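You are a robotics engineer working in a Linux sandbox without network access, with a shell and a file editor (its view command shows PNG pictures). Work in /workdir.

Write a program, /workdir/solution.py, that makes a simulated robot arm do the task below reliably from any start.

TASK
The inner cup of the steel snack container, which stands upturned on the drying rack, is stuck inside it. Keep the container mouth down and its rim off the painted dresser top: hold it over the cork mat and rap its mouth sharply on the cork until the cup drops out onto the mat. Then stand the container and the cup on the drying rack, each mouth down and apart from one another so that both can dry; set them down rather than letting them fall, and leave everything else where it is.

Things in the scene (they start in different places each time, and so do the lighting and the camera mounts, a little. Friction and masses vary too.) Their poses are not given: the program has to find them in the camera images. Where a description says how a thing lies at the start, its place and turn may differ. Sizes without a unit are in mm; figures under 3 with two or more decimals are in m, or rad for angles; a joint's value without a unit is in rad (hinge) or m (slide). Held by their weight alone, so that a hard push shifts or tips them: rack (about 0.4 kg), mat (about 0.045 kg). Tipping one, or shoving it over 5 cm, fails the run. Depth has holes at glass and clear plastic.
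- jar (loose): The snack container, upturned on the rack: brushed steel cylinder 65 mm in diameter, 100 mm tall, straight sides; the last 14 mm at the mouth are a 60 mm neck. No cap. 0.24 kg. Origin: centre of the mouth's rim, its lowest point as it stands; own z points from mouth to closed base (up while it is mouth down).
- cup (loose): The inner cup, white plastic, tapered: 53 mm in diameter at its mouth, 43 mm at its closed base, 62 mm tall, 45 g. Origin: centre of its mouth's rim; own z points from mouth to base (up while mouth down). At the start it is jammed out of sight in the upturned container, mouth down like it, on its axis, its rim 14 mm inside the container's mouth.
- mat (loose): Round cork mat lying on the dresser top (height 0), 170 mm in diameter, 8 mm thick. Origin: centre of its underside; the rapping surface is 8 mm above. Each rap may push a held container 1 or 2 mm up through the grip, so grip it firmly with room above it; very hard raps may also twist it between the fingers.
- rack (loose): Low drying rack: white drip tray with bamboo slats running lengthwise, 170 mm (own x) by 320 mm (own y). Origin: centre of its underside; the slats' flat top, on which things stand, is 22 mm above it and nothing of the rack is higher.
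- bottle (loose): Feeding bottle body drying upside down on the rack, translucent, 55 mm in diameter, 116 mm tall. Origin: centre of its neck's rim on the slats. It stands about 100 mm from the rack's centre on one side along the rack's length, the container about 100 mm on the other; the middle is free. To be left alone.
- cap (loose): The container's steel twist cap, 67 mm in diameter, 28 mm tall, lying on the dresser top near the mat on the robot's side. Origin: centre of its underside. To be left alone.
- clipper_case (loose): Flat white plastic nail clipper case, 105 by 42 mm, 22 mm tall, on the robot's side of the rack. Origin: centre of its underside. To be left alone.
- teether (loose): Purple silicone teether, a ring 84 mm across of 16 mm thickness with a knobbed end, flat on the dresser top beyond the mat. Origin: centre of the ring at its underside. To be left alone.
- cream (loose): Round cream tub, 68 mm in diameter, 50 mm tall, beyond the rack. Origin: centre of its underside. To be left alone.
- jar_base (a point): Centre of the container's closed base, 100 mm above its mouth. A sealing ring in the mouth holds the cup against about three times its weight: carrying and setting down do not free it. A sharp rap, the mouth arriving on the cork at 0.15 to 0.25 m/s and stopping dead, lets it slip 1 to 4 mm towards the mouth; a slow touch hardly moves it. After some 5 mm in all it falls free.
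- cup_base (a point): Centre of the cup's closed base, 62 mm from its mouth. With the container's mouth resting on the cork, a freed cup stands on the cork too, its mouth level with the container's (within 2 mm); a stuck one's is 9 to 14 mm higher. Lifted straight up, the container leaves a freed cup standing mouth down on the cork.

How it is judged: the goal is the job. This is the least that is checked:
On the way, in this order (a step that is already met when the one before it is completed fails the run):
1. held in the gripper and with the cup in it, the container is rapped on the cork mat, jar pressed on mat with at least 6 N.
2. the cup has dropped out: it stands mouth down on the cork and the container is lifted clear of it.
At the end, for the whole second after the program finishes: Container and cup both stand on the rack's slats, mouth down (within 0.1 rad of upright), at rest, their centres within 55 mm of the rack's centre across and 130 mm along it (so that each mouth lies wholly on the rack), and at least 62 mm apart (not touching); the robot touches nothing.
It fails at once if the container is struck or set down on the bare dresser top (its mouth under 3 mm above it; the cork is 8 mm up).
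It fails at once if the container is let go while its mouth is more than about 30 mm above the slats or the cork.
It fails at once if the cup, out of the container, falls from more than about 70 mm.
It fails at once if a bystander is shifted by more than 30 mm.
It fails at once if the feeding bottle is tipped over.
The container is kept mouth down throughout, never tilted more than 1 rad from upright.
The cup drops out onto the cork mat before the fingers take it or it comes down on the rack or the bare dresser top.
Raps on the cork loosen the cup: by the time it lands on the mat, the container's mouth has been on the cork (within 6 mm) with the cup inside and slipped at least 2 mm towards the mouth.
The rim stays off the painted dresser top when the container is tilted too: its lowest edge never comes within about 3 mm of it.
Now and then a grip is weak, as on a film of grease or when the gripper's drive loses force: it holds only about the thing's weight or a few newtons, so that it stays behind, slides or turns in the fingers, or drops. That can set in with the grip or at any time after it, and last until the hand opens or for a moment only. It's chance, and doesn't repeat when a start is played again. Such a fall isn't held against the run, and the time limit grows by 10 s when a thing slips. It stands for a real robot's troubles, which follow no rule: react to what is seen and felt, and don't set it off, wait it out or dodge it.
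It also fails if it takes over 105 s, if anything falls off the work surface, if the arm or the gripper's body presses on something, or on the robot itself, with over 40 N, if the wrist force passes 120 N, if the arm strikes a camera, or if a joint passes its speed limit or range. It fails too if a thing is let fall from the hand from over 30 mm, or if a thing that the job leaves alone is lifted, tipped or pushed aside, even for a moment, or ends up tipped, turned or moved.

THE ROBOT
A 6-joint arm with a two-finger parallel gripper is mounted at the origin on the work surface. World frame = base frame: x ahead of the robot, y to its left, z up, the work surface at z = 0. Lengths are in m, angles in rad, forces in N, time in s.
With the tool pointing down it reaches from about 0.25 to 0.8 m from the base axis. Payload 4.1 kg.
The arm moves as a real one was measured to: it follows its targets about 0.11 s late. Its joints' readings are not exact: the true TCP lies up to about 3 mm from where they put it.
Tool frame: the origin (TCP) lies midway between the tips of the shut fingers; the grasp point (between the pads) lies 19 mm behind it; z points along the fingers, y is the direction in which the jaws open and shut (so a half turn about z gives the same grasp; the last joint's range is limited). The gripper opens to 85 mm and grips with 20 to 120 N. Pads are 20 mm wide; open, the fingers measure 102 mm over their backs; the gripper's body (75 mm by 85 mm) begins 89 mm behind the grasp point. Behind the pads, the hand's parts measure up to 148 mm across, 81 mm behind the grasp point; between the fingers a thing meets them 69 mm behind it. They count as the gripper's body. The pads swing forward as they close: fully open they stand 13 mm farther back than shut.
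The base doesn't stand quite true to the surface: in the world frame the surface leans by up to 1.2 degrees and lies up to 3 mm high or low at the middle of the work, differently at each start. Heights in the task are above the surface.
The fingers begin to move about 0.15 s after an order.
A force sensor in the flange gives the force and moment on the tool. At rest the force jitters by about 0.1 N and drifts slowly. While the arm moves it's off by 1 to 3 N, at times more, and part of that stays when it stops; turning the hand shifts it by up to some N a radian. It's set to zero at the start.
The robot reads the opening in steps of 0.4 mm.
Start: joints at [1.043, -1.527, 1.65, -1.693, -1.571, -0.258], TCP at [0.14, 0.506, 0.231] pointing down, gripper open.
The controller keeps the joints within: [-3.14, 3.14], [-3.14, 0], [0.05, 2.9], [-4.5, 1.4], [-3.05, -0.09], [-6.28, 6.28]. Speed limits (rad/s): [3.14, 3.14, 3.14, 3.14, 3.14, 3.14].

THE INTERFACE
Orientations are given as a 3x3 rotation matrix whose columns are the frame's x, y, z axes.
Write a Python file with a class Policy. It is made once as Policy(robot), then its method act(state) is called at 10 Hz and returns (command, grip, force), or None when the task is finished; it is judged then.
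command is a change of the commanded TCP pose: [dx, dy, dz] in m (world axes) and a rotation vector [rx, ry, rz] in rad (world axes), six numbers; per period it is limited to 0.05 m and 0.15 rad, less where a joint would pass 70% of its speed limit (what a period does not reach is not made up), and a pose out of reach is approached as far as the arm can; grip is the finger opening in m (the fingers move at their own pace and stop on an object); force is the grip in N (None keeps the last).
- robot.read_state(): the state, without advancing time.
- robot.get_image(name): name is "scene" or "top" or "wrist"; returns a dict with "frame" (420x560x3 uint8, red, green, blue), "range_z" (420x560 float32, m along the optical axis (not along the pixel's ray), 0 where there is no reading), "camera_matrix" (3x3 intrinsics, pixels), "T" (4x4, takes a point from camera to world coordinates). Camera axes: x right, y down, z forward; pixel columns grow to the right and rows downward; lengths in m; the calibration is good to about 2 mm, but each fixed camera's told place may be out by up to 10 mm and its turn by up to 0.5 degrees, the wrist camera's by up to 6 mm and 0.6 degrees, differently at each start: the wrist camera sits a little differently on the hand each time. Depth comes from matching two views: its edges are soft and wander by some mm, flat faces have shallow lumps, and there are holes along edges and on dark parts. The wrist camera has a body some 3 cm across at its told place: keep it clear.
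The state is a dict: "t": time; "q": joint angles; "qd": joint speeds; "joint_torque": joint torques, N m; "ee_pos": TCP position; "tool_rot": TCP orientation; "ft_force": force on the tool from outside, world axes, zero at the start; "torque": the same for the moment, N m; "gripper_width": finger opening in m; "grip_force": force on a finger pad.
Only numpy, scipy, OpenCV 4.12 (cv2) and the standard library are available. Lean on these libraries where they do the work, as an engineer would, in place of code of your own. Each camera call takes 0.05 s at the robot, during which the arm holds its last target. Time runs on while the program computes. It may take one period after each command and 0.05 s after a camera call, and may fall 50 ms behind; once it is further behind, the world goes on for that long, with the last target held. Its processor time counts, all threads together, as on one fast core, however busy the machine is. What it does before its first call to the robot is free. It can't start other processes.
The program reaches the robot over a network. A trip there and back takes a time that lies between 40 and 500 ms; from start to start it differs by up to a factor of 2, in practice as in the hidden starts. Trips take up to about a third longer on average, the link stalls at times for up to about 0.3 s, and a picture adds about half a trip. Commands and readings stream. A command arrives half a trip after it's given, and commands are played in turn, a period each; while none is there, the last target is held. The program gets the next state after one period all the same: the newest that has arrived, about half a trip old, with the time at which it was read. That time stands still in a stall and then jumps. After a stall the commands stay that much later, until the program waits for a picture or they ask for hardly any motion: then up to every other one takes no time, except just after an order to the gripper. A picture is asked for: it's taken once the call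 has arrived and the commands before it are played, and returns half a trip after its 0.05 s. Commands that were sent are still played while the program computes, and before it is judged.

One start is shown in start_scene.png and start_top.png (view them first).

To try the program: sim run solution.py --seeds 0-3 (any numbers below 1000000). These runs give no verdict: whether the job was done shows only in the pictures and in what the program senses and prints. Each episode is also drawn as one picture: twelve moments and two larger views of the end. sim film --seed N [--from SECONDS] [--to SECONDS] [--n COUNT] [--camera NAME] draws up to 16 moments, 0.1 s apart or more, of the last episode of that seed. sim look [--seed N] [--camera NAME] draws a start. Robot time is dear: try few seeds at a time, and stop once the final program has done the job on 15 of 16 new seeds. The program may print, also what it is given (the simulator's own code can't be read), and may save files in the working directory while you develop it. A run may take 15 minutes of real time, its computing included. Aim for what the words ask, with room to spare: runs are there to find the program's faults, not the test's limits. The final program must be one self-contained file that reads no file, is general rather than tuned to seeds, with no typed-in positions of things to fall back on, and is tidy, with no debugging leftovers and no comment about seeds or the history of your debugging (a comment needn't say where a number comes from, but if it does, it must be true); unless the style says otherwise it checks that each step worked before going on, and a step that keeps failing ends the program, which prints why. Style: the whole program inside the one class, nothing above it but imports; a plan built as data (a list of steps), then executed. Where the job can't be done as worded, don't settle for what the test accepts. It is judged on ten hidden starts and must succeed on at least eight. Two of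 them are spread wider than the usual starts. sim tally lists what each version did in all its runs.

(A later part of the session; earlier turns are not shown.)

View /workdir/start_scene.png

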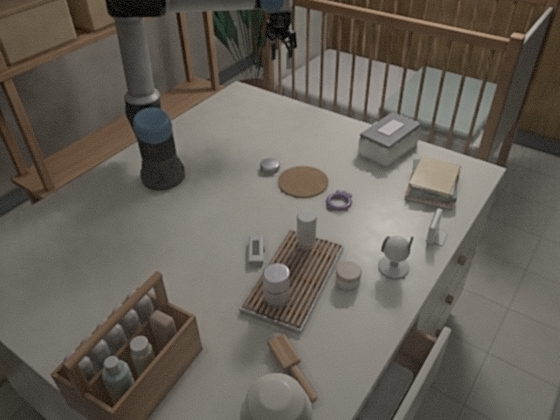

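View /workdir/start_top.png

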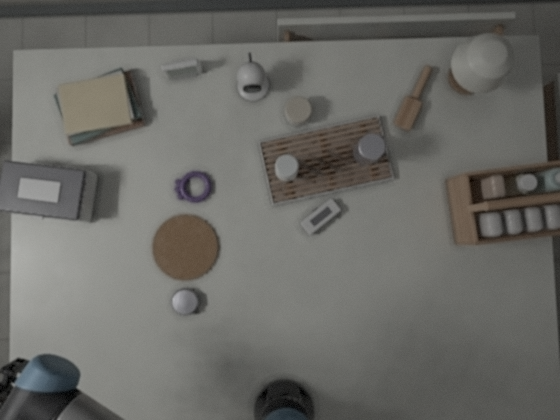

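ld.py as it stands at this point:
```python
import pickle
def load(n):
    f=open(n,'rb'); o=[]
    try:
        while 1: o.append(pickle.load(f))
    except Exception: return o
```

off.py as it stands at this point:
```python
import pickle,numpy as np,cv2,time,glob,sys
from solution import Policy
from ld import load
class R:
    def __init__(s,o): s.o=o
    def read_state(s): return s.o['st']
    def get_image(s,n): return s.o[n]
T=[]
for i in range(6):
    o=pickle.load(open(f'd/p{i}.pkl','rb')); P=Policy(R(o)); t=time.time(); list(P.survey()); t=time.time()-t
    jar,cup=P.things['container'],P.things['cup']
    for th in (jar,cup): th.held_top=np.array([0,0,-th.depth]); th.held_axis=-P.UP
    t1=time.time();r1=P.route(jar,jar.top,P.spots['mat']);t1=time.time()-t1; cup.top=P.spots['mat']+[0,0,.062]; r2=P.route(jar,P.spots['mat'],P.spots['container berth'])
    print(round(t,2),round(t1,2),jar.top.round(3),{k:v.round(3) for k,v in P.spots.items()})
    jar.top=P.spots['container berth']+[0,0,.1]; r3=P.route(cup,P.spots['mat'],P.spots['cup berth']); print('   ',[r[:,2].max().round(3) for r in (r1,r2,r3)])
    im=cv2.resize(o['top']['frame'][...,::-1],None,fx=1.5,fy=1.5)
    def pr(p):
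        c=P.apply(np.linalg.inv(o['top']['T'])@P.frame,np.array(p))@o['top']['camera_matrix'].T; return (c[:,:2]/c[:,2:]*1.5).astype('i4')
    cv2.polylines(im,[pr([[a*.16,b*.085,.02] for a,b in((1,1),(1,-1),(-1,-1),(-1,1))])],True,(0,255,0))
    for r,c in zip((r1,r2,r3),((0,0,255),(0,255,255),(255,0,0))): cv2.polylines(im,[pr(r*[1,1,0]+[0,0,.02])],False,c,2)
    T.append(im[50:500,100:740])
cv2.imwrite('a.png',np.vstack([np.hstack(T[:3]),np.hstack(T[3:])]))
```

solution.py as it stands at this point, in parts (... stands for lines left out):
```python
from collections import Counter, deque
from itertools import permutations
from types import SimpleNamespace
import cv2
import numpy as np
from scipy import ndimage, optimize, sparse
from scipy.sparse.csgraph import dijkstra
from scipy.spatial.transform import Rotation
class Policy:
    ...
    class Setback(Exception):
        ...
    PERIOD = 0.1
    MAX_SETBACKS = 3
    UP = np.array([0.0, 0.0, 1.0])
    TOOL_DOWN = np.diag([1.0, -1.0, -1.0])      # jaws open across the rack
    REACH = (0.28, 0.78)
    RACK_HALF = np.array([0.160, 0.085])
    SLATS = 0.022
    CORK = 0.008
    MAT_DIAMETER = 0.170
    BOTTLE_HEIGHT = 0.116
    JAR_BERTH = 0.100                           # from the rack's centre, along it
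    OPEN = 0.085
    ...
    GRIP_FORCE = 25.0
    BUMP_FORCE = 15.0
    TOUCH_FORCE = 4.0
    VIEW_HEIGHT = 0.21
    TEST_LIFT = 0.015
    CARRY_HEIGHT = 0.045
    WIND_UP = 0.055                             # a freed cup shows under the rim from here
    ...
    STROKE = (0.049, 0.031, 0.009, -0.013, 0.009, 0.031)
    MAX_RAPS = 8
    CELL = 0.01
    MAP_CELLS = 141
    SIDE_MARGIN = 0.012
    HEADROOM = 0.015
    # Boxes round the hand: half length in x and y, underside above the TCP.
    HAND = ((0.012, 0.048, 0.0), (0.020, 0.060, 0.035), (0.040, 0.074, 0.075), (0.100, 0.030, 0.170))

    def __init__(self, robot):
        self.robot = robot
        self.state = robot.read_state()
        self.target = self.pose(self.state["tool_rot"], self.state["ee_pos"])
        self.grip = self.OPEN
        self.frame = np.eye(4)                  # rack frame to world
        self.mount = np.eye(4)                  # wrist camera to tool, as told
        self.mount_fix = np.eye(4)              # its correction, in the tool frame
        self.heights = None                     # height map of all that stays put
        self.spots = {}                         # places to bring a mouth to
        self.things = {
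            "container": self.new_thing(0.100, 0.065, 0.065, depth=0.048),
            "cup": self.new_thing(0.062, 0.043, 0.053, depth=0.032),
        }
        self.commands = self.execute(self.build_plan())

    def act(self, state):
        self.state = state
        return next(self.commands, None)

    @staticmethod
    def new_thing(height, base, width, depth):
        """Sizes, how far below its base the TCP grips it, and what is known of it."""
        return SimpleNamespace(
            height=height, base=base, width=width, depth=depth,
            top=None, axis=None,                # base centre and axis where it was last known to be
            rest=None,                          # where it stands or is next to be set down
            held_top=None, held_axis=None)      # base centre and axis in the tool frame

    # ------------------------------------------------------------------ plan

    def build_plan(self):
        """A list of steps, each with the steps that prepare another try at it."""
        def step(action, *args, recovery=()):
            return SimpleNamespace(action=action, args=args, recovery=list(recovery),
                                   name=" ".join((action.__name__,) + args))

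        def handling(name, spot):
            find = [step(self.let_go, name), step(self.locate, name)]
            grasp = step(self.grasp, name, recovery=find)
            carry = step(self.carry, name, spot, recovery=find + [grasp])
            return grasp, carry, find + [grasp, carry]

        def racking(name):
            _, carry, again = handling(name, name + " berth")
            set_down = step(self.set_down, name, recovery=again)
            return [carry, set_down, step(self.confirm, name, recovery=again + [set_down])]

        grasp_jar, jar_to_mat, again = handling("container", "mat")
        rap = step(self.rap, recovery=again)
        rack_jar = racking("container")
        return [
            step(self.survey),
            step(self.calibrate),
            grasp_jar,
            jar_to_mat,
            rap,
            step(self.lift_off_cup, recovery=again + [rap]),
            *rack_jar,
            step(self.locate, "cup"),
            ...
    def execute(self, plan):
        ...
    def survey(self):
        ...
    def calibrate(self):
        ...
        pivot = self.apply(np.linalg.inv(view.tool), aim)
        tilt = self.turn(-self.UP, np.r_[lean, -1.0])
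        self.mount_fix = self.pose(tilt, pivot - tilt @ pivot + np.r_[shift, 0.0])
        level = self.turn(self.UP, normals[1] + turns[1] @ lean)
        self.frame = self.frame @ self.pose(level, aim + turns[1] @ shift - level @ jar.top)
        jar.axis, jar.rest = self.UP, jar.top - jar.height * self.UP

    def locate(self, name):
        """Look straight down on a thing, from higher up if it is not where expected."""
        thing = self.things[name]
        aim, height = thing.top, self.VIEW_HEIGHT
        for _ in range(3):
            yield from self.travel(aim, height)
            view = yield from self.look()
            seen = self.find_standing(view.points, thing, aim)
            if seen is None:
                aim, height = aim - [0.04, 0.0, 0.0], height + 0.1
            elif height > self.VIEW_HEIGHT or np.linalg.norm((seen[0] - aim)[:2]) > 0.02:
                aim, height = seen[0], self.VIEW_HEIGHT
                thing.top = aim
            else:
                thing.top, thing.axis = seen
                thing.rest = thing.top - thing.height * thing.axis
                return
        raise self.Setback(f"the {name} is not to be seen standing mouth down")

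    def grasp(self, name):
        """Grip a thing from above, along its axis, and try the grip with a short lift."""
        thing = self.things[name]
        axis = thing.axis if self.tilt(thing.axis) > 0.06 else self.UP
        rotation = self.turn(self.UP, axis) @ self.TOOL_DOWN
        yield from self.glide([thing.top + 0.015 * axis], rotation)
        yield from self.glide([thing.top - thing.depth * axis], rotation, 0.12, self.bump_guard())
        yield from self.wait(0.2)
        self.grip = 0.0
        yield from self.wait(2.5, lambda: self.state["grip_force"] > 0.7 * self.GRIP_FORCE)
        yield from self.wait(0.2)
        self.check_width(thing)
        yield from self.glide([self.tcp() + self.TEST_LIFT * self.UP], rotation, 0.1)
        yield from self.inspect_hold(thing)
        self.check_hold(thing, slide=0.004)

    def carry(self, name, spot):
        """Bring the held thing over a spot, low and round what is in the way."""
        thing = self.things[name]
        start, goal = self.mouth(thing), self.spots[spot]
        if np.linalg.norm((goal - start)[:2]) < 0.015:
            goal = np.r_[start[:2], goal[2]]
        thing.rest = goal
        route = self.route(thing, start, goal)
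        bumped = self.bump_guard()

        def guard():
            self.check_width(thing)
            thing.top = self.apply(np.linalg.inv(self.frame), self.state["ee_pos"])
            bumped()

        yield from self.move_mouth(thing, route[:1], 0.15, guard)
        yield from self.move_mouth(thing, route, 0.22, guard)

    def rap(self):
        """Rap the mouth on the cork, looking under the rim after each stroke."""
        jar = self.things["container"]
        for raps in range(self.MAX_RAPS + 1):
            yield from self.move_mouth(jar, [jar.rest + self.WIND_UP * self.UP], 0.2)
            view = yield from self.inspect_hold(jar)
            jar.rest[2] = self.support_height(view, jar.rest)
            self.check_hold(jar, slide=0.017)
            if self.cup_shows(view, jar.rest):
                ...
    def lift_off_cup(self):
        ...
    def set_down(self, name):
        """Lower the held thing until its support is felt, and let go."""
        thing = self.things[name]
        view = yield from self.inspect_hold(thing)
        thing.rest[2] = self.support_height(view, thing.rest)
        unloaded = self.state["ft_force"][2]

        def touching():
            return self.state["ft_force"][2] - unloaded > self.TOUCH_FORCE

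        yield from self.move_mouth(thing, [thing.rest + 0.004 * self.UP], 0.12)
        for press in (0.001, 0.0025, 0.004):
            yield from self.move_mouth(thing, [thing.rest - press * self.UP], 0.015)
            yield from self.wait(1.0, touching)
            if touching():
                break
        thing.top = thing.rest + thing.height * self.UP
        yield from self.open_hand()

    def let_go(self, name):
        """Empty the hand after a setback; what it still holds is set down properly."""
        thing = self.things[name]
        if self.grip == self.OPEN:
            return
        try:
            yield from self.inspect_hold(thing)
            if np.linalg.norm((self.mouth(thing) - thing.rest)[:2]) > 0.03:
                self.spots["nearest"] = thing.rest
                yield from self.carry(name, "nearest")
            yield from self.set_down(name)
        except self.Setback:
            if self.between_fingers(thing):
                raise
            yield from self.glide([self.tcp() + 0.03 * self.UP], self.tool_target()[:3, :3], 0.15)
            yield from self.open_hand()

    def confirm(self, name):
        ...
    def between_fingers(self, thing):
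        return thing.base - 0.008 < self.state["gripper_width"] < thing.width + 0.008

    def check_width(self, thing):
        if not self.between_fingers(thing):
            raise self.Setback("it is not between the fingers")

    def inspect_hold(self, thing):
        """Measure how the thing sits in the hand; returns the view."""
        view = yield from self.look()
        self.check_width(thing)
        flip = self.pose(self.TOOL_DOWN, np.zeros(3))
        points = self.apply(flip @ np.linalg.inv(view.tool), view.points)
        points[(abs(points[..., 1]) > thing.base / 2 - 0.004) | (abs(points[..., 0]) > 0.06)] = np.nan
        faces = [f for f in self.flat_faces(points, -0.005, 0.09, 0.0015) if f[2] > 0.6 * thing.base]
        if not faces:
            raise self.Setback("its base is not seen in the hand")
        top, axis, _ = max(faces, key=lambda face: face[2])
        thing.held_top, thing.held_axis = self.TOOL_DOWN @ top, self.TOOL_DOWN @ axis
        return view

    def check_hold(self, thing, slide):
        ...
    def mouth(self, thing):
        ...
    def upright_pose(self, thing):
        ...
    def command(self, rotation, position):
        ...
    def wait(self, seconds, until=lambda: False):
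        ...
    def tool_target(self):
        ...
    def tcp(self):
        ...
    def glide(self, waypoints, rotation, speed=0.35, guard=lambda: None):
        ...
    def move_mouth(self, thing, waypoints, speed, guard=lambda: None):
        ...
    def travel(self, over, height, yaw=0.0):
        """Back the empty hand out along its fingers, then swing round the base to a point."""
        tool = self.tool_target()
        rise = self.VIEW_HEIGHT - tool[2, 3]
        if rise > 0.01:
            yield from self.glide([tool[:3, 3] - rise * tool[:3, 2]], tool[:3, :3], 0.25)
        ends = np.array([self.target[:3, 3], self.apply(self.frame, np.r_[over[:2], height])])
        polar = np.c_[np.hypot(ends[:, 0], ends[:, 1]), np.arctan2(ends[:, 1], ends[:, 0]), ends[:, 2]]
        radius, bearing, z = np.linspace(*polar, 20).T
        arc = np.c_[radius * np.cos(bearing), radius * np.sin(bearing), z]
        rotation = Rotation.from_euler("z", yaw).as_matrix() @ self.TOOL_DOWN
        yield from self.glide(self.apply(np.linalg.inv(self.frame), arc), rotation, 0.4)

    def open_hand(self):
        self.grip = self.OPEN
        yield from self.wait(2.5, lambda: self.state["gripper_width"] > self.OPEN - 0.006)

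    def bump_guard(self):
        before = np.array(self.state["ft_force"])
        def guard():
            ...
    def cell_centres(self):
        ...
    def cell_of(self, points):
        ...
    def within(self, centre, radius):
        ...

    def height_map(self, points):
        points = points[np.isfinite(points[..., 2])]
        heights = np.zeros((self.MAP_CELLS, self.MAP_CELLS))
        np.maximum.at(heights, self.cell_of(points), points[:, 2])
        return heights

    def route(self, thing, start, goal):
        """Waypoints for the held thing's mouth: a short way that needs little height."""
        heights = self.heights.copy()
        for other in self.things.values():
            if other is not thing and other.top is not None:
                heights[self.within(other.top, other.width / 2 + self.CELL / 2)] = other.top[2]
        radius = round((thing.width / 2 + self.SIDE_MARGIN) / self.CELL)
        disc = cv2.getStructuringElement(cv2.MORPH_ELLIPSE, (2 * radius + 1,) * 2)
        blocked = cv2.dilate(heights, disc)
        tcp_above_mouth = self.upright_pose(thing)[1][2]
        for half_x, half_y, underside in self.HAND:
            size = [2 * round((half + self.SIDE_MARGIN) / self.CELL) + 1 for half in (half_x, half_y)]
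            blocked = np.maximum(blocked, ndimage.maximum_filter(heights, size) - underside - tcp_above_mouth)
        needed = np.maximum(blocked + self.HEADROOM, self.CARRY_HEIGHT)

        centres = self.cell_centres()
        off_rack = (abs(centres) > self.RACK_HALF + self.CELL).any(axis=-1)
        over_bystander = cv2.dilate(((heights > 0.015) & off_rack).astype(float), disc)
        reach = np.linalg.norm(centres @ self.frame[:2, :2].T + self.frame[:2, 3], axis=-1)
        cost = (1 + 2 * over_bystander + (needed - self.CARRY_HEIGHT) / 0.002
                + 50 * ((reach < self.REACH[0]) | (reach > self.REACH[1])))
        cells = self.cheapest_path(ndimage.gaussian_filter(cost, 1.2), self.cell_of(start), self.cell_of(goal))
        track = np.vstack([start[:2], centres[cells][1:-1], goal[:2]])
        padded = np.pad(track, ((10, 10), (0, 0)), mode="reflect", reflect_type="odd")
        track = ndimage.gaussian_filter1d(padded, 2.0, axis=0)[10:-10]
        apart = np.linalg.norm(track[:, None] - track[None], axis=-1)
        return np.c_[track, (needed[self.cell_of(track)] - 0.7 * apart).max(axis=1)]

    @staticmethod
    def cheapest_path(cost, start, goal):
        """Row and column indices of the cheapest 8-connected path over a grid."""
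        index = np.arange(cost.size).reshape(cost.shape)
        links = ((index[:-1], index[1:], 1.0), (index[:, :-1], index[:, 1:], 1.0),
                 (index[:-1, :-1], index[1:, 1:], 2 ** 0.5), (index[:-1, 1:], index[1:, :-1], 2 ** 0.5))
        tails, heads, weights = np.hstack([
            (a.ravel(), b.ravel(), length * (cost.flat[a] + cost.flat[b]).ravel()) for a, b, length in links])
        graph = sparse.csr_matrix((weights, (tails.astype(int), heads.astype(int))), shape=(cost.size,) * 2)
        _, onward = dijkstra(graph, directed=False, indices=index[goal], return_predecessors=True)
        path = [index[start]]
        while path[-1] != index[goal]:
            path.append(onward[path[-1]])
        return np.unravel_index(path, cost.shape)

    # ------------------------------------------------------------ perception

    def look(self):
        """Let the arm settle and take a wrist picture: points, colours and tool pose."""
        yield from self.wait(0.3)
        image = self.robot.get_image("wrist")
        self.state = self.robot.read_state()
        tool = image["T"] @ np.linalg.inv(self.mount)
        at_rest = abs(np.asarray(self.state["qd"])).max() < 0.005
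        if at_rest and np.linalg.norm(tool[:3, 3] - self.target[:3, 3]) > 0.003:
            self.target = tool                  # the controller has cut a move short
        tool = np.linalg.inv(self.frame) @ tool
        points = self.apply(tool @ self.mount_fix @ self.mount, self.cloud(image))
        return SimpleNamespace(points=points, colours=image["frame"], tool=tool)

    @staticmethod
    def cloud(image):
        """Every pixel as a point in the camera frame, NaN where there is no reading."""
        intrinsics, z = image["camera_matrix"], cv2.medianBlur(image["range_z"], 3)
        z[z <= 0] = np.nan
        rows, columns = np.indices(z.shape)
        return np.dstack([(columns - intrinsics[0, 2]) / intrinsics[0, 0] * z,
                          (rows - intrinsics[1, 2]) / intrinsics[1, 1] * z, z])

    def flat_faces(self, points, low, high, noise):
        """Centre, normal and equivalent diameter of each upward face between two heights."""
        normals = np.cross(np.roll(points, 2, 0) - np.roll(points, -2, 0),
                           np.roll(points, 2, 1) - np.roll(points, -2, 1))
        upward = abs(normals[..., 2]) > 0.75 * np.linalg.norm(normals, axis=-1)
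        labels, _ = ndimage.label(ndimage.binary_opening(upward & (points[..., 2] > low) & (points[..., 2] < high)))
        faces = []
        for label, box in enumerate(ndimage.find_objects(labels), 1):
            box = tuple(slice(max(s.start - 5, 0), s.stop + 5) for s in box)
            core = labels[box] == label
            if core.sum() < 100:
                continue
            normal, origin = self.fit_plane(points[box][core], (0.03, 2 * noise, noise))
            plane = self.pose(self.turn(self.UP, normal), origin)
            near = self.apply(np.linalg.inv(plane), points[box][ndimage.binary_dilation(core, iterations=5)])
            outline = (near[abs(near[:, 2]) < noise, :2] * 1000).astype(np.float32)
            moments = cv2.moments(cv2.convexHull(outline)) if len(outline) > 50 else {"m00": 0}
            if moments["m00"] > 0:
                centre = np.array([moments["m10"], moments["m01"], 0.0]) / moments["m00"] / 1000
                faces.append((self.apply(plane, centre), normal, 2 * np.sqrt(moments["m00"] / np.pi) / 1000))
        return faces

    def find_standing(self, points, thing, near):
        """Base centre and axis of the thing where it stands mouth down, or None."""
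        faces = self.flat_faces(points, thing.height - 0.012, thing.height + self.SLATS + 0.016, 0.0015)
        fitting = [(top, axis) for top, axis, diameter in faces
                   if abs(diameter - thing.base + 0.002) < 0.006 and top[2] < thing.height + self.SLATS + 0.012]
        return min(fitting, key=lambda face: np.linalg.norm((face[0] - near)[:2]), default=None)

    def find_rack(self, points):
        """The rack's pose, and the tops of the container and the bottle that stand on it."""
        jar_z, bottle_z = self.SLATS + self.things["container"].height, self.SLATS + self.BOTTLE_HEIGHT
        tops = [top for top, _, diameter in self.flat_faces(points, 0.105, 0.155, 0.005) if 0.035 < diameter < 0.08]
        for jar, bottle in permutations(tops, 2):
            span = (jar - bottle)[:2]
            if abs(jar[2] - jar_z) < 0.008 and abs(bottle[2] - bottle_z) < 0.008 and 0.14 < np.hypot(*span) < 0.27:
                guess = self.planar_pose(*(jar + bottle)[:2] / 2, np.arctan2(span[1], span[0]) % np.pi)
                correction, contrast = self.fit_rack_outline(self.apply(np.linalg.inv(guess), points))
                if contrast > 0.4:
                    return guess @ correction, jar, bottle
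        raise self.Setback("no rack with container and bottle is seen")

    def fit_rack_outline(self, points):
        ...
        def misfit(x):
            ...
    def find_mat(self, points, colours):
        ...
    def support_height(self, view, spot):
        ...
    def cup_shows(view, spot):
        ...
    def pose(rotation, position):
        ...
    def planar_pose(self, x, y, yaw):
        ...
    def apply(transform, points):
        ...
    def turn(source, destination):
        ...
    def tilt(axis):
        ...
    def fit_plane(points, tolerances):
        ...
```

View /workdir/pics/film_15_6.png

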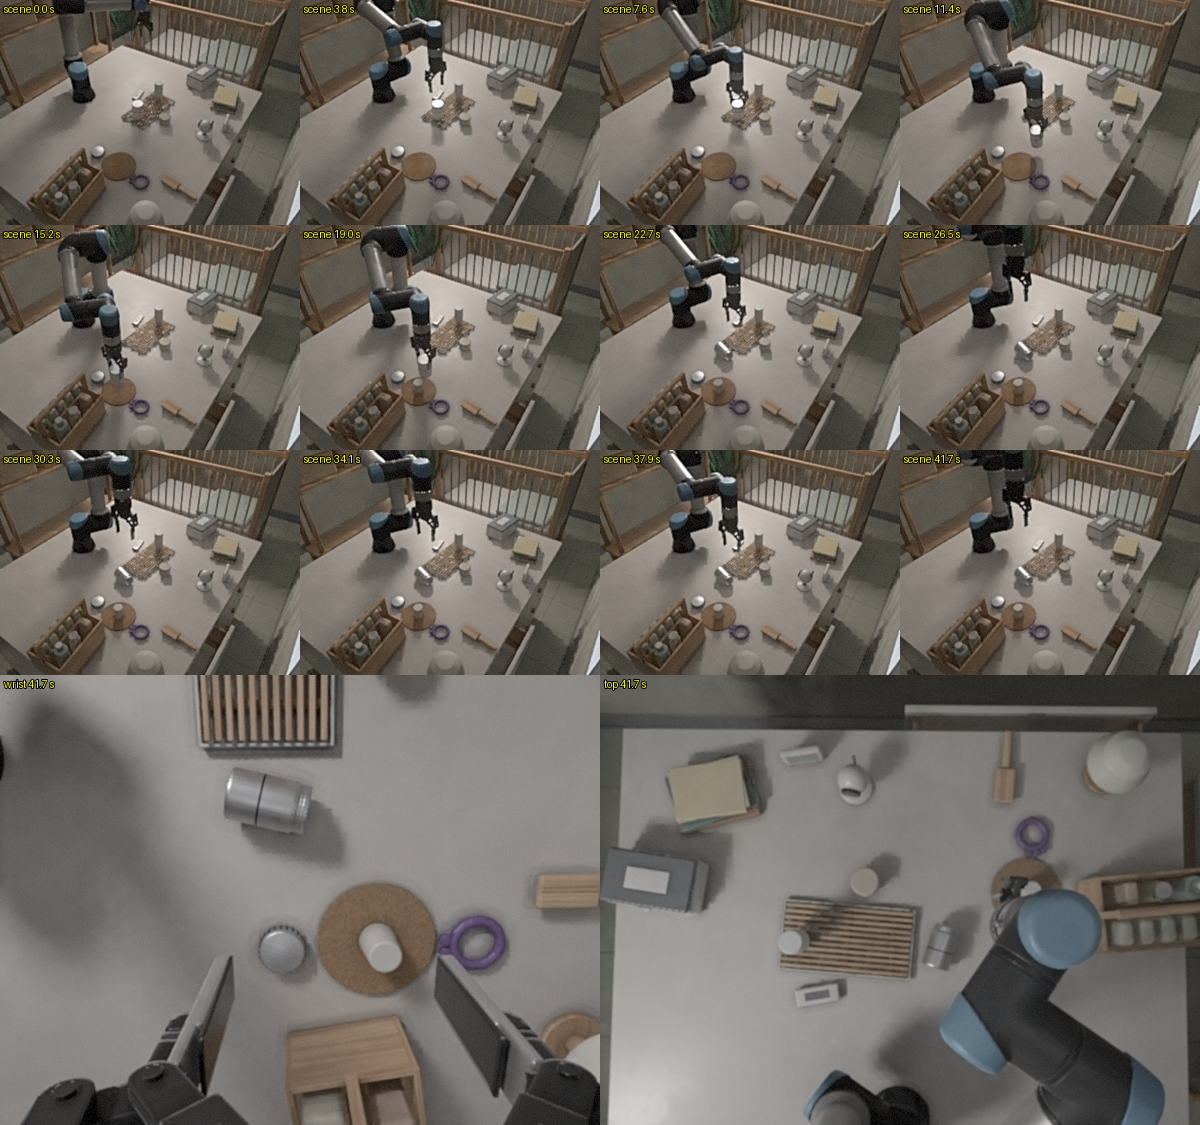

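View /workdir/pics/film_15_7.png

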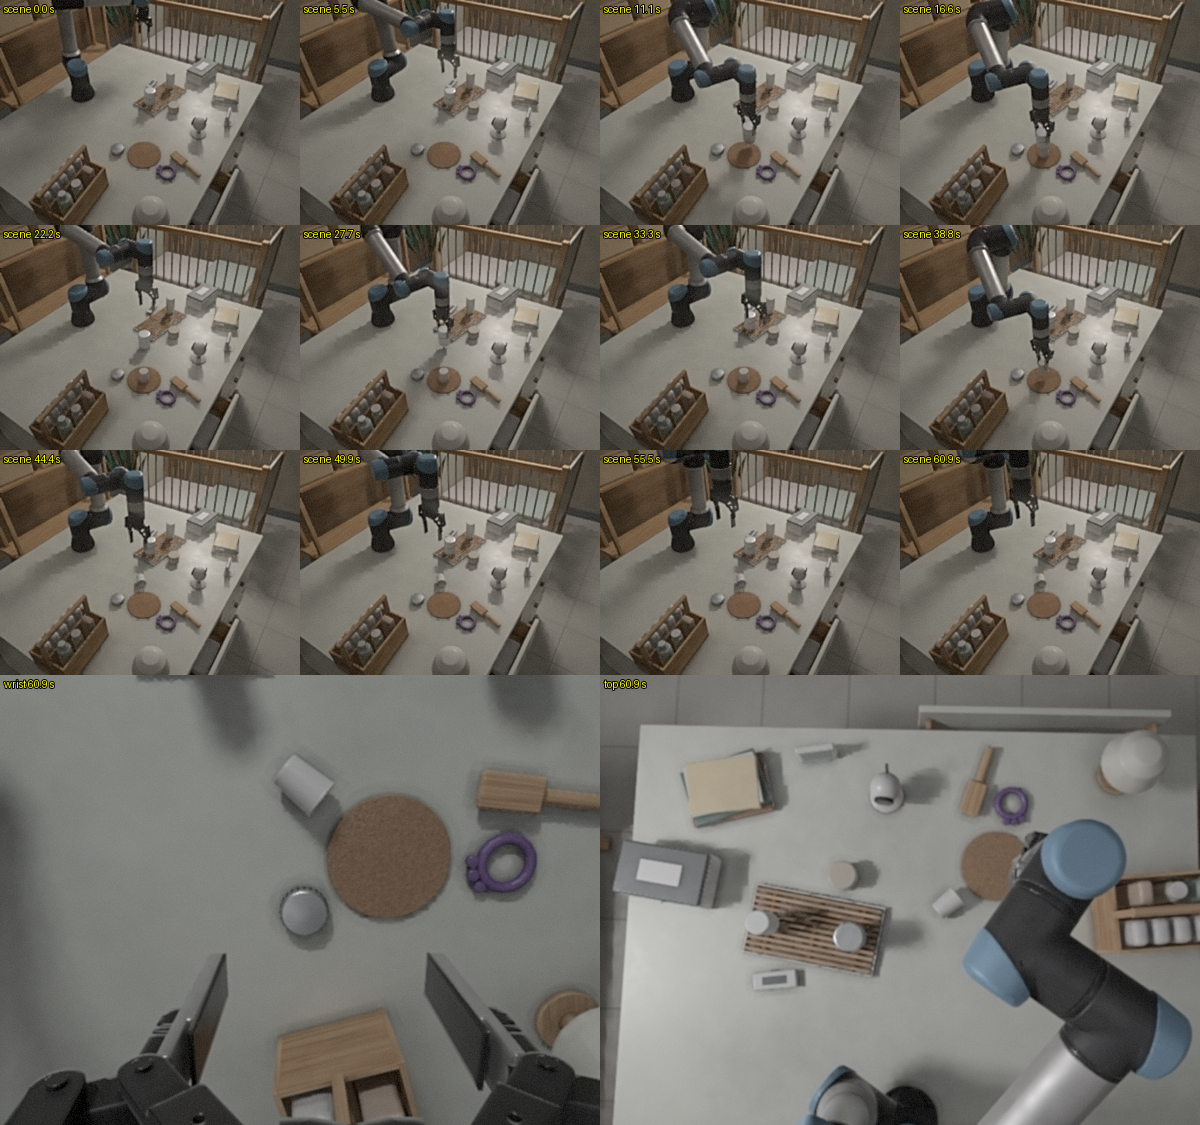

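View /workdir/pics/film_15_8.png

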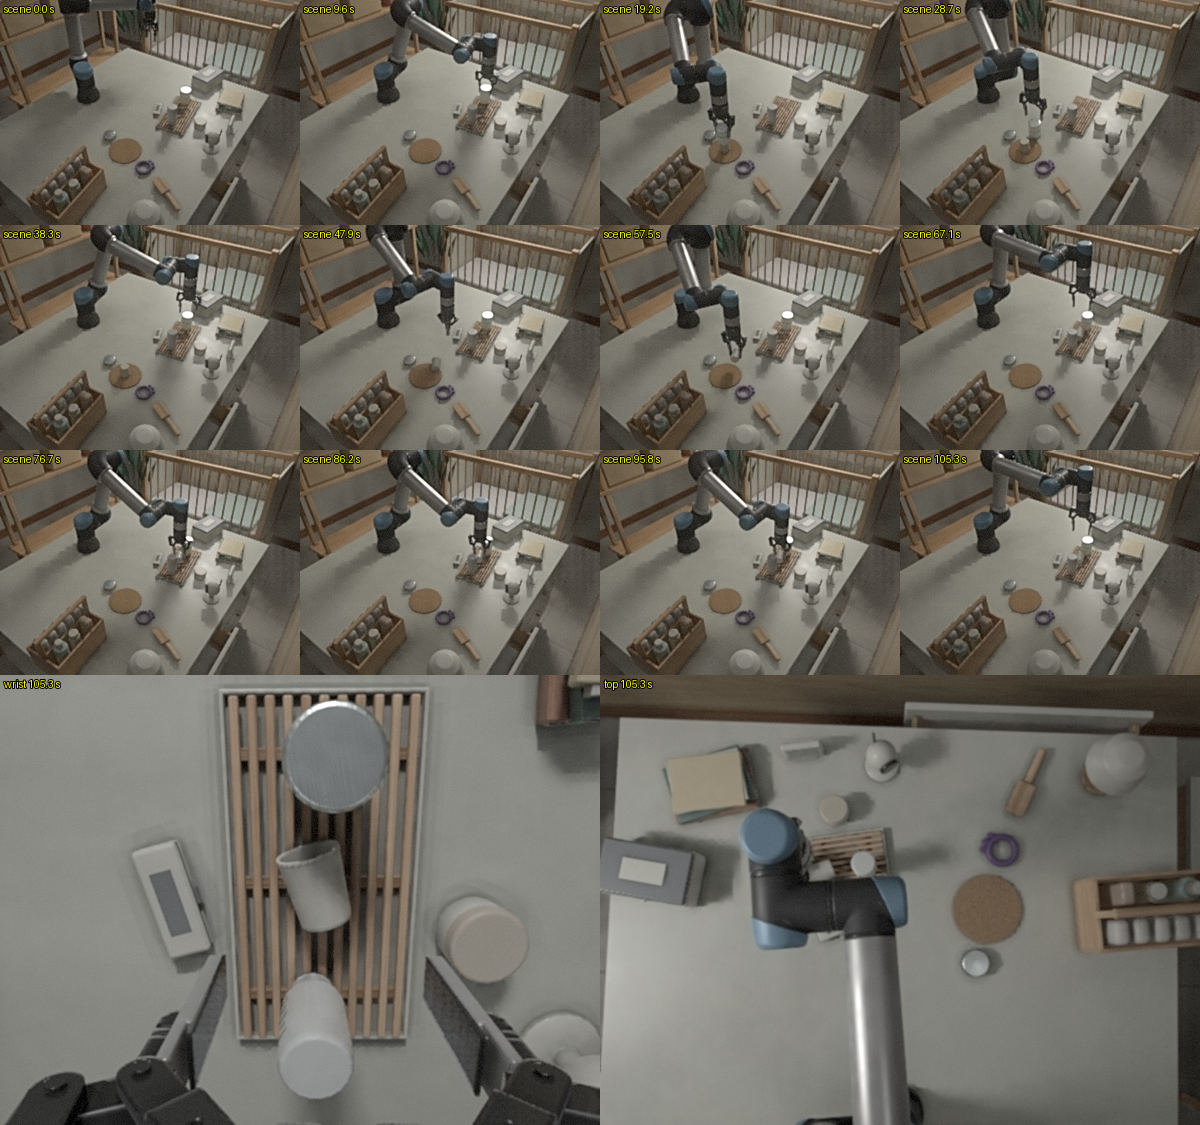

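```bash
cd /workdir; python3 - <<'E'
s=open('solution.py').read()
def rep(a,b):
    global s
    assert s.count(a)==1,(s.count(a),a)
    s=s.replace(a,b)
def between(a,b,new):
    global s
    i=s.index(a); j=s.index(b,i); s=s[:i]+new+s[j:]
rep('self.new_thing(0.100, 0.065, 0.065, depth=0.048)','self.new_thing(height=0.100, base=0.065, rim=0.060, depth=0.048)')
rep('self.new_thing(0.062, 0.043, 0.053, depth=0.032)','self.new_thing(height=0.062, base=0.043, rim=0.053, depth=0.032)')
rep('height, base, width, depth):','height, base, rim, depth):')
rep('base=base, width=width,','base=base, rim=rim, width=max(base, rim),')
rep("top=None, axis=None,                #","top=None, axis=None,                #")
rep('''        def handling(name, spot):
            find = [step(self.let_go, name), step(self.locate, name)]
''','''        def locating(name):
            stand_up = step(self.stand_up, name, recovery=[step(self.let_go, name)])
            return step(self.locate, name, recovery=[stand_up])

        def handling(name, spot):
            find = [step(self.let_go, name), locating(name)]
''')
rep('            step(self.locate, "cup"),','            locating("cup"),')
between("    def locate(","    def grasp(",'''    def locate(self, name):
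        """Look straight down on a thing, from higher up if it is not where expected."""
        thing = self.things[name]
        aim, height, thing.axis = thing.top, self.VIEW_HEIGHT, self.UP
        for _ in range(4):
            yield from self.travel(aim, height)
            view = yield from self.look()
            seen = self.find_standing(view.points, thing, aim) or self.find_lying(view.points, thing, aim)
            if seen is None:
                aim, height = aim - [0.04, 0.0, 0.0], min(height + 0.1, 2 * self.VIEW_HEIGHT)
            elif height > self.VIEW_HEIGHT or np.linalg.norm((seen[0] - aim)[:2]) > 0.02:
                thing.top = aim = seen[0]
                height = self.VIEW_HEIGHT
            else:
                thing.top, thing.axis = seen
                thing.rest = thing.top - thing.height * thing.axis
                if self.tilt(thing.axis) > 1.0:
                    raise self.Setback(f"the {name} lies on its side")
                return
        raise self.Setback(f"the {name} is not to be seen")

    def stand_up(self, name):
        """Right a fallen thing: grip it leaning 45 degrees, pitch the hand over by a
        quarter turn, and stand it on the mat, or on the rack if the cup is there."""
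        thing = self.things[name]
        axis, thing.axis = thing.axis, self.UP
        if self.tilt(axis) < 1.0:
            return
        across = np.cross(self.UP, axis) * (-1 if axis[0] > 0 else 1)
        along_fingers = -(self.UP + axis) / np.sqrt(2)
        pick = np.c_[np.cross(across, along_fingers), across, along_fingers]
        tcp = thing.top - 0.42 * thing.height * axis + 0.01 * along_fingers
        if self.clearance(pick, tcp) < 0 or self.fingers_blocked((yield from self.look()), pick, tcp):
            raise self.Setback(f"there is no room to grip the fallen {name}")
        above = np.r_[tcp[:2], self.VIEW_HEIGHT]
        yield from self.glide([above], pick)
        yield from self.glide([tcp + 0.04 * self.UP], pick, 0.2)
        yield from self.glide([tcp], pick, 0.06, self.bump_guard())
        yield from self.close_hand(thing)
        thing.held_top, thing.held_axis = pick.T @ (thing.top - tcp), pick.T @ axis

        mat_taken = name == "container" and self.things["cup"].top is not None
        spot = self.spots["container berth" if mat_taken else "mat"]
        pitched = self.turn(axis, self.UP) @ pick
        options = [self.planar_pose(0, 0, yaw)[:3, :3] @ pitched for yaw in (0, 0.5, -0.5, 1, -1, 1.4, -1.4)]
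        place = max(options, key=lambda option: min(self.clearance(option, spot + 0.03 * self.UP), 0.03))
        end = spot + thing.height * self.UP - place @ thing.held_top
        holding = self.hold_guard(thing)
        yield from self.glide([above], pick, 0.2, holding)
        yield from self.glide([above], pitched, guard=holding)
        yield from self.glide([np.r_[end[:2], self.VIEW_HEIGHT]], place, 0.25, holding)
        yield from self.glide([end + 0.015 * self.UP], place, 0.2, holding)
        yield from self.wait(1.0)
        thing.top = spot + thing.height * self.UP
        yield from self.lower_and_release(place, end)

''')
between("        yield from self.wait(0.2)\n        self.grip = 0.0","        yield from self.glide([self.tcp() + self.TEST_LIFT","        yield from self.close_hand(thing)\n")
between("        bumped = self.bump_guard()","        yield from self.move_mouth(thing, route[:1]",'''        holding, unhindered = self.hold_guard(thing), self.bump_guard()

        def guard():
            holding()
            unhindered()

''')
between("        unloaded = self.state","    def let_go(",'''        thing.top = thing.rest + thing.height * self.UP
        rotation, offset = self.upright_pose(thing)
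        yield from self.lower_and_release(rotation, thing.rest + offset)

''')
rep('"""Lower the held thing until its support is felt, and let go."""','"""Stand the held thing upright on what is below it."""')
rep('''    def inspect_hold(''','''    def hold_guard(self, thing):
        """A check for each period of a move, which also notes how far the thing has come."""
        def guard():
            self.check_width(thing)
            thing.top = self.apply(np.linalg.inv(self.frame), self.state["ee_pos"])
        return guard

    def inspect_hold(''')
rep('''        tool = self.tool_target()
        rise = self.VIEW_HEIGHT - tool[2, 3]
        if rise > 0.01:
            yield from self.glide([tool[:3, 3] - rise * tool[:3, 2]], tool[:3, :3], 0.25)
''','''        tool = self.tool_target()
        if tool[2, 3] < self.VIEW_HEIGHT - 0.01:
            yield from self.glide([np.r_[tool[:2, 3], self.VIEW_HEIGHT]], tool[:3, :3], 0.25)
''')
rep("Back the empty hand out along its fingers, then","Raise the empty hand, then")
rep('''Rotation.from_euler("z", yaw).as_matrix() @ self.TOOL_DOWN''','''self.planar_pose(0, 0, yaw)[:3, :3] @ self.TOOL_DOWN''')
rep('''    def open_hand(self):''','''    def lower_and_release(self, rotation, contact):
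        """Lower the TCP to where contact is expected, go on until it is felt, and let go."""
        unloaded = self.state["ft_force"][2]

        def touching():
            return self.state["ft_force"][2] - unloaded > self.TOUCH_FORCE

        yield from self.glide([contact + 0.004 * self.UP], rotation, 0.12)
        for press in (0.001, 0.0025, 0.004):
            yield from self.glide([contact - press * self.UP], rotation, 0.015)
            yield from self.wait(1.0, touching)
            if touching():
                break
        yield from self.open_hand()

    def close_hand(self, thing):
        yield from self.wait(0.2)
        self.grip = 0.0
        yield from self.wait(2.5, lambda: self.state["grip_force"] > 0.7 * self.GRIP_FORCE)
        yield from self.wait(0.2)
        self.check_width(thing)

    def open_hand(self):''')
between("        heights = self.heights.copy()","        radius = round(","        heights = self.obstacles(thing)\n")
rep('''    def route(''','''    def obstacles(self, thing):
        """The height map with the other one of container and cup drawn in."""
        heights = self.heights.copy()
        for other in self.things.values():
            if other is not thing and other.top is not None:
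                heights[self.within(other.top, other.width / 2 + self.CELL / 2)] = other.top[2]
        return heights

    def clearance(self, thing, rotation, tcp):
        """The least headroom under a leaning hand and wrist, taken as a row of balls."""
        heights, least = self.obstacles(thing), np.inf
        for back, aside, radius in self.LEANING_HAND:
            centre = tcp + rotation @ [aside, 0.0, -back]
            least = min(least, centre[2] - radius - heights[self.within(centre, radius + self.CELL)].max())
        return least

    def route(''')
s=s.replace("self.clearance(pick","self.clearance(thing, pick").replace("self.clearance(option","self.clearance(thing, option")
rep('''
    def __init__''','''    # Balls round hand, camera and wrist: distance behind the TCP, tool x, radius.
    LEANING_HAND = ((0.12, 0.0, 0.05), (0.19, 0.08, 0.025), (0.2, 0.0, 0.05), (0.28, 0.0, 0.07))

    def __init__''')
between("    def flat_faces(","    def find_standing(",'''    @staticmethod
    def upward_patches(points, low, high):
        """The points of each upward-facing patch between two heights, without and with its fringe."""
        normals = np.cross(np.roll(points, 2, 0) - np.roll(points, -2, 0),
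                           np.roll(points, 2, 1) - np.roll(points, -2, 1))
        upward = abs(normals[..., 2]) > 0.75 * np.linalg.norm(normals, axis=-1)
        labels, _ = ndimage.label(ndimage.binary_opening(upward & (points[..., 2] > low) & (points[..., 2] < high)))
        for label, box in enumerate(ndimage.find_objects(labels), 1):
            box = tuple(slice(max(s.start - 5, 0), s.stop + 5) for s in box)
            core = labels[box] == label
            if core.sum() > 100:
                yield points[box][core], points[box][ndimage.binary_dilation(core, iterations=5)]

    def flat_faces(self, points, low, high, noise):
        """Centre, normal and equivalent diameter of each flat upward face between two heights."""
        faces = []
        for core, fringed in self.upward_patches(points, low, high):
            normal, origin = self.fit_plane(core, (0.03, 2 * noise, noise))
            if np.mean(abs((core - origin) @ normal) < noise) < 0.8:
                continue
            plane = self.pose(self.turn(self.UP, normal), origin)
            local = self.apply(np.linalg.inv(plane), fringed)
            moments = cv2.moments(cv2.convexHull((local[abs(local[:, 2]) < noise, :2] * 1000).astype(np.float32)))
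            if moments["m00"] > 0:
                centre = np.array([moments["m10"], moments["m01"], 0.0]) / moments["m00"] / 1000
                faces.append((self.apply(plane, centre), normal, 2 * np.sqrt(moments["m00"] / np.pi) / 1000))
        return faces

''')
rep('''    def find_rack(''','''    def find_lying(self, points, thing, near):
        """Base centre and axis of the thing where it lies on its side, or None."""
        fitting = []
        for core, fringed in self.upward_patches(points, 0.034, thing.width + self.SLATS + 0.012):
            middle = core.mean(axis=0)
            across, axis = (np.r_[v, 0.0] for v in np.linalg.eigh(np.cov(core[:, :2].T))[1].T)
            ridge = fringed[(abs((fringed - middle) @ across) < 0.005) & (fringed[:, 2] > middle[2] - 0.01)]
            if len(ridge) < 50:
                continue
            along = (ridge - middle) @ axis
            ends = np.percentile(along, [1, 99])
            breadth = np.ptp((core - middle) @ across)
            if abs(np.ptp(ends) - thing.height) > 0.01 or not 0.45 < breadth / thing.width < 0.85:
                continue
            first, last = (np.median(ridge[abs(along - end) < 0.011, 2]) for end in ends)
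            centre = middle + ends.mean() * axis
            centre[2] = np.median(ridge[:, 2]) - (thing.base + thing.rim) / 4
            if (last > first) != (thing.base > thing.rim):
                axis = -axis
            fitting.append((centre + axis * thing.height / 2, axis))
        return min(fitting, key=lambda lie: np.linalg.norm((lie[0] - near)[:2]), default=None)

    def fingers_blocked(self, view, rotation, tcp):
        """Whether anything stands where the open fingers would come down."""
        offset = view.points - tcp
        beside = abs(abs(offset @ rotation[:, 1]) - self.OPEN / 2 - 0.005) < 0.007
        near = abs(offset @ np.cross(self.UP, rotation[:, 1])) < 0.02
        return (beside & near & (offset[..., 2] > 0) & (offset[..., 2] < 0.13)).sum() > 50

    def find_rack(''')
open('solution.py','w').write(s)
E
cat > off2.py <<'E'
import numpy as np,sys
from solution import Policy
from ld import load
np.set_printoptions(suppress=True)
for f in sys.argv[1:]:
    o=load(f); ims=[e for e in o if e[0]=='im']; st=[e for e in o if e[0]=='st'][0][1]
    class R:
        def read_state(s): return st
        def get_image(s,n): return [e for e in ims if e[1]==n][0][2]
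    P=Policy(R()); list(P.survey()); print(f)
    for e in ims[2:]:
        im=e[2]; T=np.linalg.inv(P.frame)@im['T']; p=P.apply(T,P.cloud(im)); tcp=(T@np.linalg.inv(P.mount))[:3,3]
        if tcp[2]<.19: continue
        z=p[...,2]; p[...,2]-=np.median(z[abs(z)<.012])
        out=[]
        for n,th in P.things.items():
            for k,fn in (('S',P.find_standing),('L',P.find_lying)):
                r=fn(p,th,tcp)
                if r: out.append(f'{n[:3]}{k} {(r[0]*1e3).round()} {r[1].round(2)}')
        print(' %.1f z%.2f'%(e[3]['t'],tcp[2]),' | '.join(out))
E
python3 off.py | head -4; python3 off2.py d/r21469*.pkl
```

```text
0.09 0.01 [0.102 0.002 0.122] {'mat': array([-0.291,  0.131,  0.008]), 'container berth': array([0.1  , 0.   , 0.022]), 'cup berth': array([-0.005,  0.   ,  0.022])}
    [np.float64(0.045), np.float64(0.085), np.float64(0.048)]
0.07 0.01 [0.102 0.002 0.122] {'mat': array([-0.251, -0.191,  0.008]), 'container berth': array([0.1  , 0.   , 0.022]), 'cup berth': array([0.   , 0.   , 0.022])}
    [np.float64(0.045), np.float64(0.085), np.float64(0.048)]
d/r214692_14774.pkl
 3.1 z0.21 conS [-105.   -7.  121.] [ 0.   -0.02  1.  ]
 5.5 z0.21 conS [-107.   -9.  121.] [ 0.01 -0.01  1.  ]
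 23.0 z0.21 conS [-231.  -77.  100.] [ 0.01 -0.01  1.  ]
 24.0 z0.21 conS [-230.  -77.  100.] [ 0.01 -0.01  1.  ]
 32.3 z0.21 conS [-101.   -2.  121.] [ 0.01 -0.01  1.  ]
 34.4 z0.21 cupS [-409. -242.   69.] [ 0.01 -0.    1.  ]
 43.9 z0.21 cupL [-287. -100.   23.] [0.65 0.76 0.  ]
 45.2 z0.31 cupL [-289.  -99.   22.] [0.62 0.78 0.  ]
 46.5 z0.41 cupL [-289.  -98.   22.] [0.63 0.78 0.  ]
 48.2 z0.21 cupL [-288. -100.   23.] [0.64 0.77 0.  ]
 49.5 z0.31 cupL [-291.  -98.   23.] [0.57 0.82 0.  ]
 50.9 z0.41 cupL [-292.  -96.   22.] [0.55 0.83 0.  ]
 52.5 z0.21 cupL [-287. -100.   23.] [0.66 0.75 0.  ]
 53.9 z0.31 cupL [-290.  -99.   22.] [0.61 0.79 0.  ]
 55.2 z0.41 cupL [-290.  -98.   22.] [0.63 0.78 0.  ]
 56.9 z0.21 cupL [-286. -101.   23.] [0.67 0.74 0.  ]
 58.2 z0.31 cupL [-289.  -99.   22.] [0.63 0.78 0.  ]
 59.6 z0.41 cupL [-290.  -98.   22.] [0.62 0.79 0.  ]
d/r214692_14777.pkl
 3.4 z0.21 conS [101.  13. 122.] [ 0.01 -0.01  1.  ] | cupS [ -47. -122.   50.] [ 0. -0.  1.] | cupL [ -15. -122.   26.] [ 1.    0.01 -0.  ]
 5.9 z0.21 conS [ 99.  10. 122.] [0.01 0.01 1.  ]
 26.6 z0.21 conS [-266.  156.  100.] [0. 0. 1.] | cupS [-382.  150.   71.] [-0. -0.  1.]
 27.8 z0.21 conS [-267.  156.  100.] [0. 0. 1.] | cupS [-382.  150.   70.] [0. 0. 1.]
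 39.3 z0.20 conS [102.   0. 122.] [0.01 0.   1.  ] | conL [ 248. -187.   24.] [ 0.99  0.11 -0.  ]
 42.0 z0.21 cupS [-382.  151.   70.] [0.01 0.   1.  ]
 51.6 z0.21 cupL [-344.  106.   32.] [-0.88 -0.48  0.  ]
 53.1 z0.21 cupL [-344.  108.   31.] [-0.89 -0.46  0.  ]
 67.6 z0.20 conS [102.   1. 121.] [0.01 0.   1.  ] | cupL [-38.  -3.  45.] [-0.96 -0.27  0.  ]
 68.5 z0.20 conS [100.   1. 121.] [0.01 0.   1.  ] | cupL [-38.  -5.  46.] [-0.95 -0.32  0.  ]
 79.8 z0.20 conS [102.   1. 121.] [0.01 0.   1.  ] | cupL [-35.  -4.  45.] [-0.96 -0.28  0.  ]
 80.6 z0.20 conS [101.   1. 121.] [0.01 0.   1.  ] | cupL [-35.  -4.  46.] [-0.96 -0.28  0.  ]
 91.9 z0.20 conS [102.   0. 121.] [0.01 0.   1.  ] | cupL [-32.  -3.  46.] [-0.95 -0.3   0.  ]
 92.7 z0.20 conS [102.   1. 121.] [0.01 0.   1.  ] | cupL [-32.  -3.  46.] [-0.95 -0.31  0.  ]
 104.0 z0.20 conS [102.   0. 121.] [0.01 0.   1.  ] | cupL [-28.  -2.  46.] [-0.96 -0.29  0.  ]
d/r214693_14772.pkl
 3.6 z0.21 conS [-111.   -4.  122.] [-0.01 -0.01  1.  ] | cupS [ -28. -123.   50.] [-0.  0.  1.] | cupL [ -65. -129.   26.] [-1.    0.01  0.  ]
 6.1 z0.21 conS [-109.   -8.  121.] [-0.   -0.01  1.  ]
 24.0 z0.21 conL [-216.   43.   34.] [0.23 0.97 0.  ]
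 25.4 z0.31 conL [-217.   44.   33.] [0.23 0.97 0.  ] | cupS [-424. -155.   68.] [-0.01 -0.    1.  ]
 26.8 z0.41 conL [-219.   45.   33.] [0.23 0.97 0.  ] | cupS [-426. -154.   68.] [-0.04  0.01  1.  ]
 28.5 z0.21 conL [-216.   43.   33.] [0.23 0.97 0.  ]
 29.9 z0.31 conL [-217.   44.   33.] [0.24 0.97 0.  ] | cupS [-425. -155.   68.] [-0.   -0.01  1.  ]
 31.4 z0.41 conL [-220.   45.   33.] [0.21 0.98 0.  ] | cupS [-426. -154.   68.] [-0.03  0.03  1.  ]
 33.0 z0.21 conL [-216.   43.   34.] [0.22 0.98 0.  ]
 34.4 z0.31 conL [-218.   44.   33.] [0.22 0.98 0.  ] | cupS [-424. -155.   69.] [-0.01 -0.    1.  ]
 35.8 z0.41 conL [-219.   46.   33.] [0.2  0.98 0.  ] | cupS [-426. -153.   68.] [-0.03  0.02  1.  ]
 37.5 z0.21 conL [-216.   43.   34.] [0.23 0.97 0.  ]
 38.9 z0.31 conL [-219.   45.   33.] [0.21 0.98 0.  ] | cupS [-425. -154.   68.] [-0.   -0.01  1.  ]
 40.3 z0.41 conL [-219.   45.   33.] [0.22 0.98 0.  ] | cupS [-424. -153.   68.] [-0.01  0.    1.  ]
```

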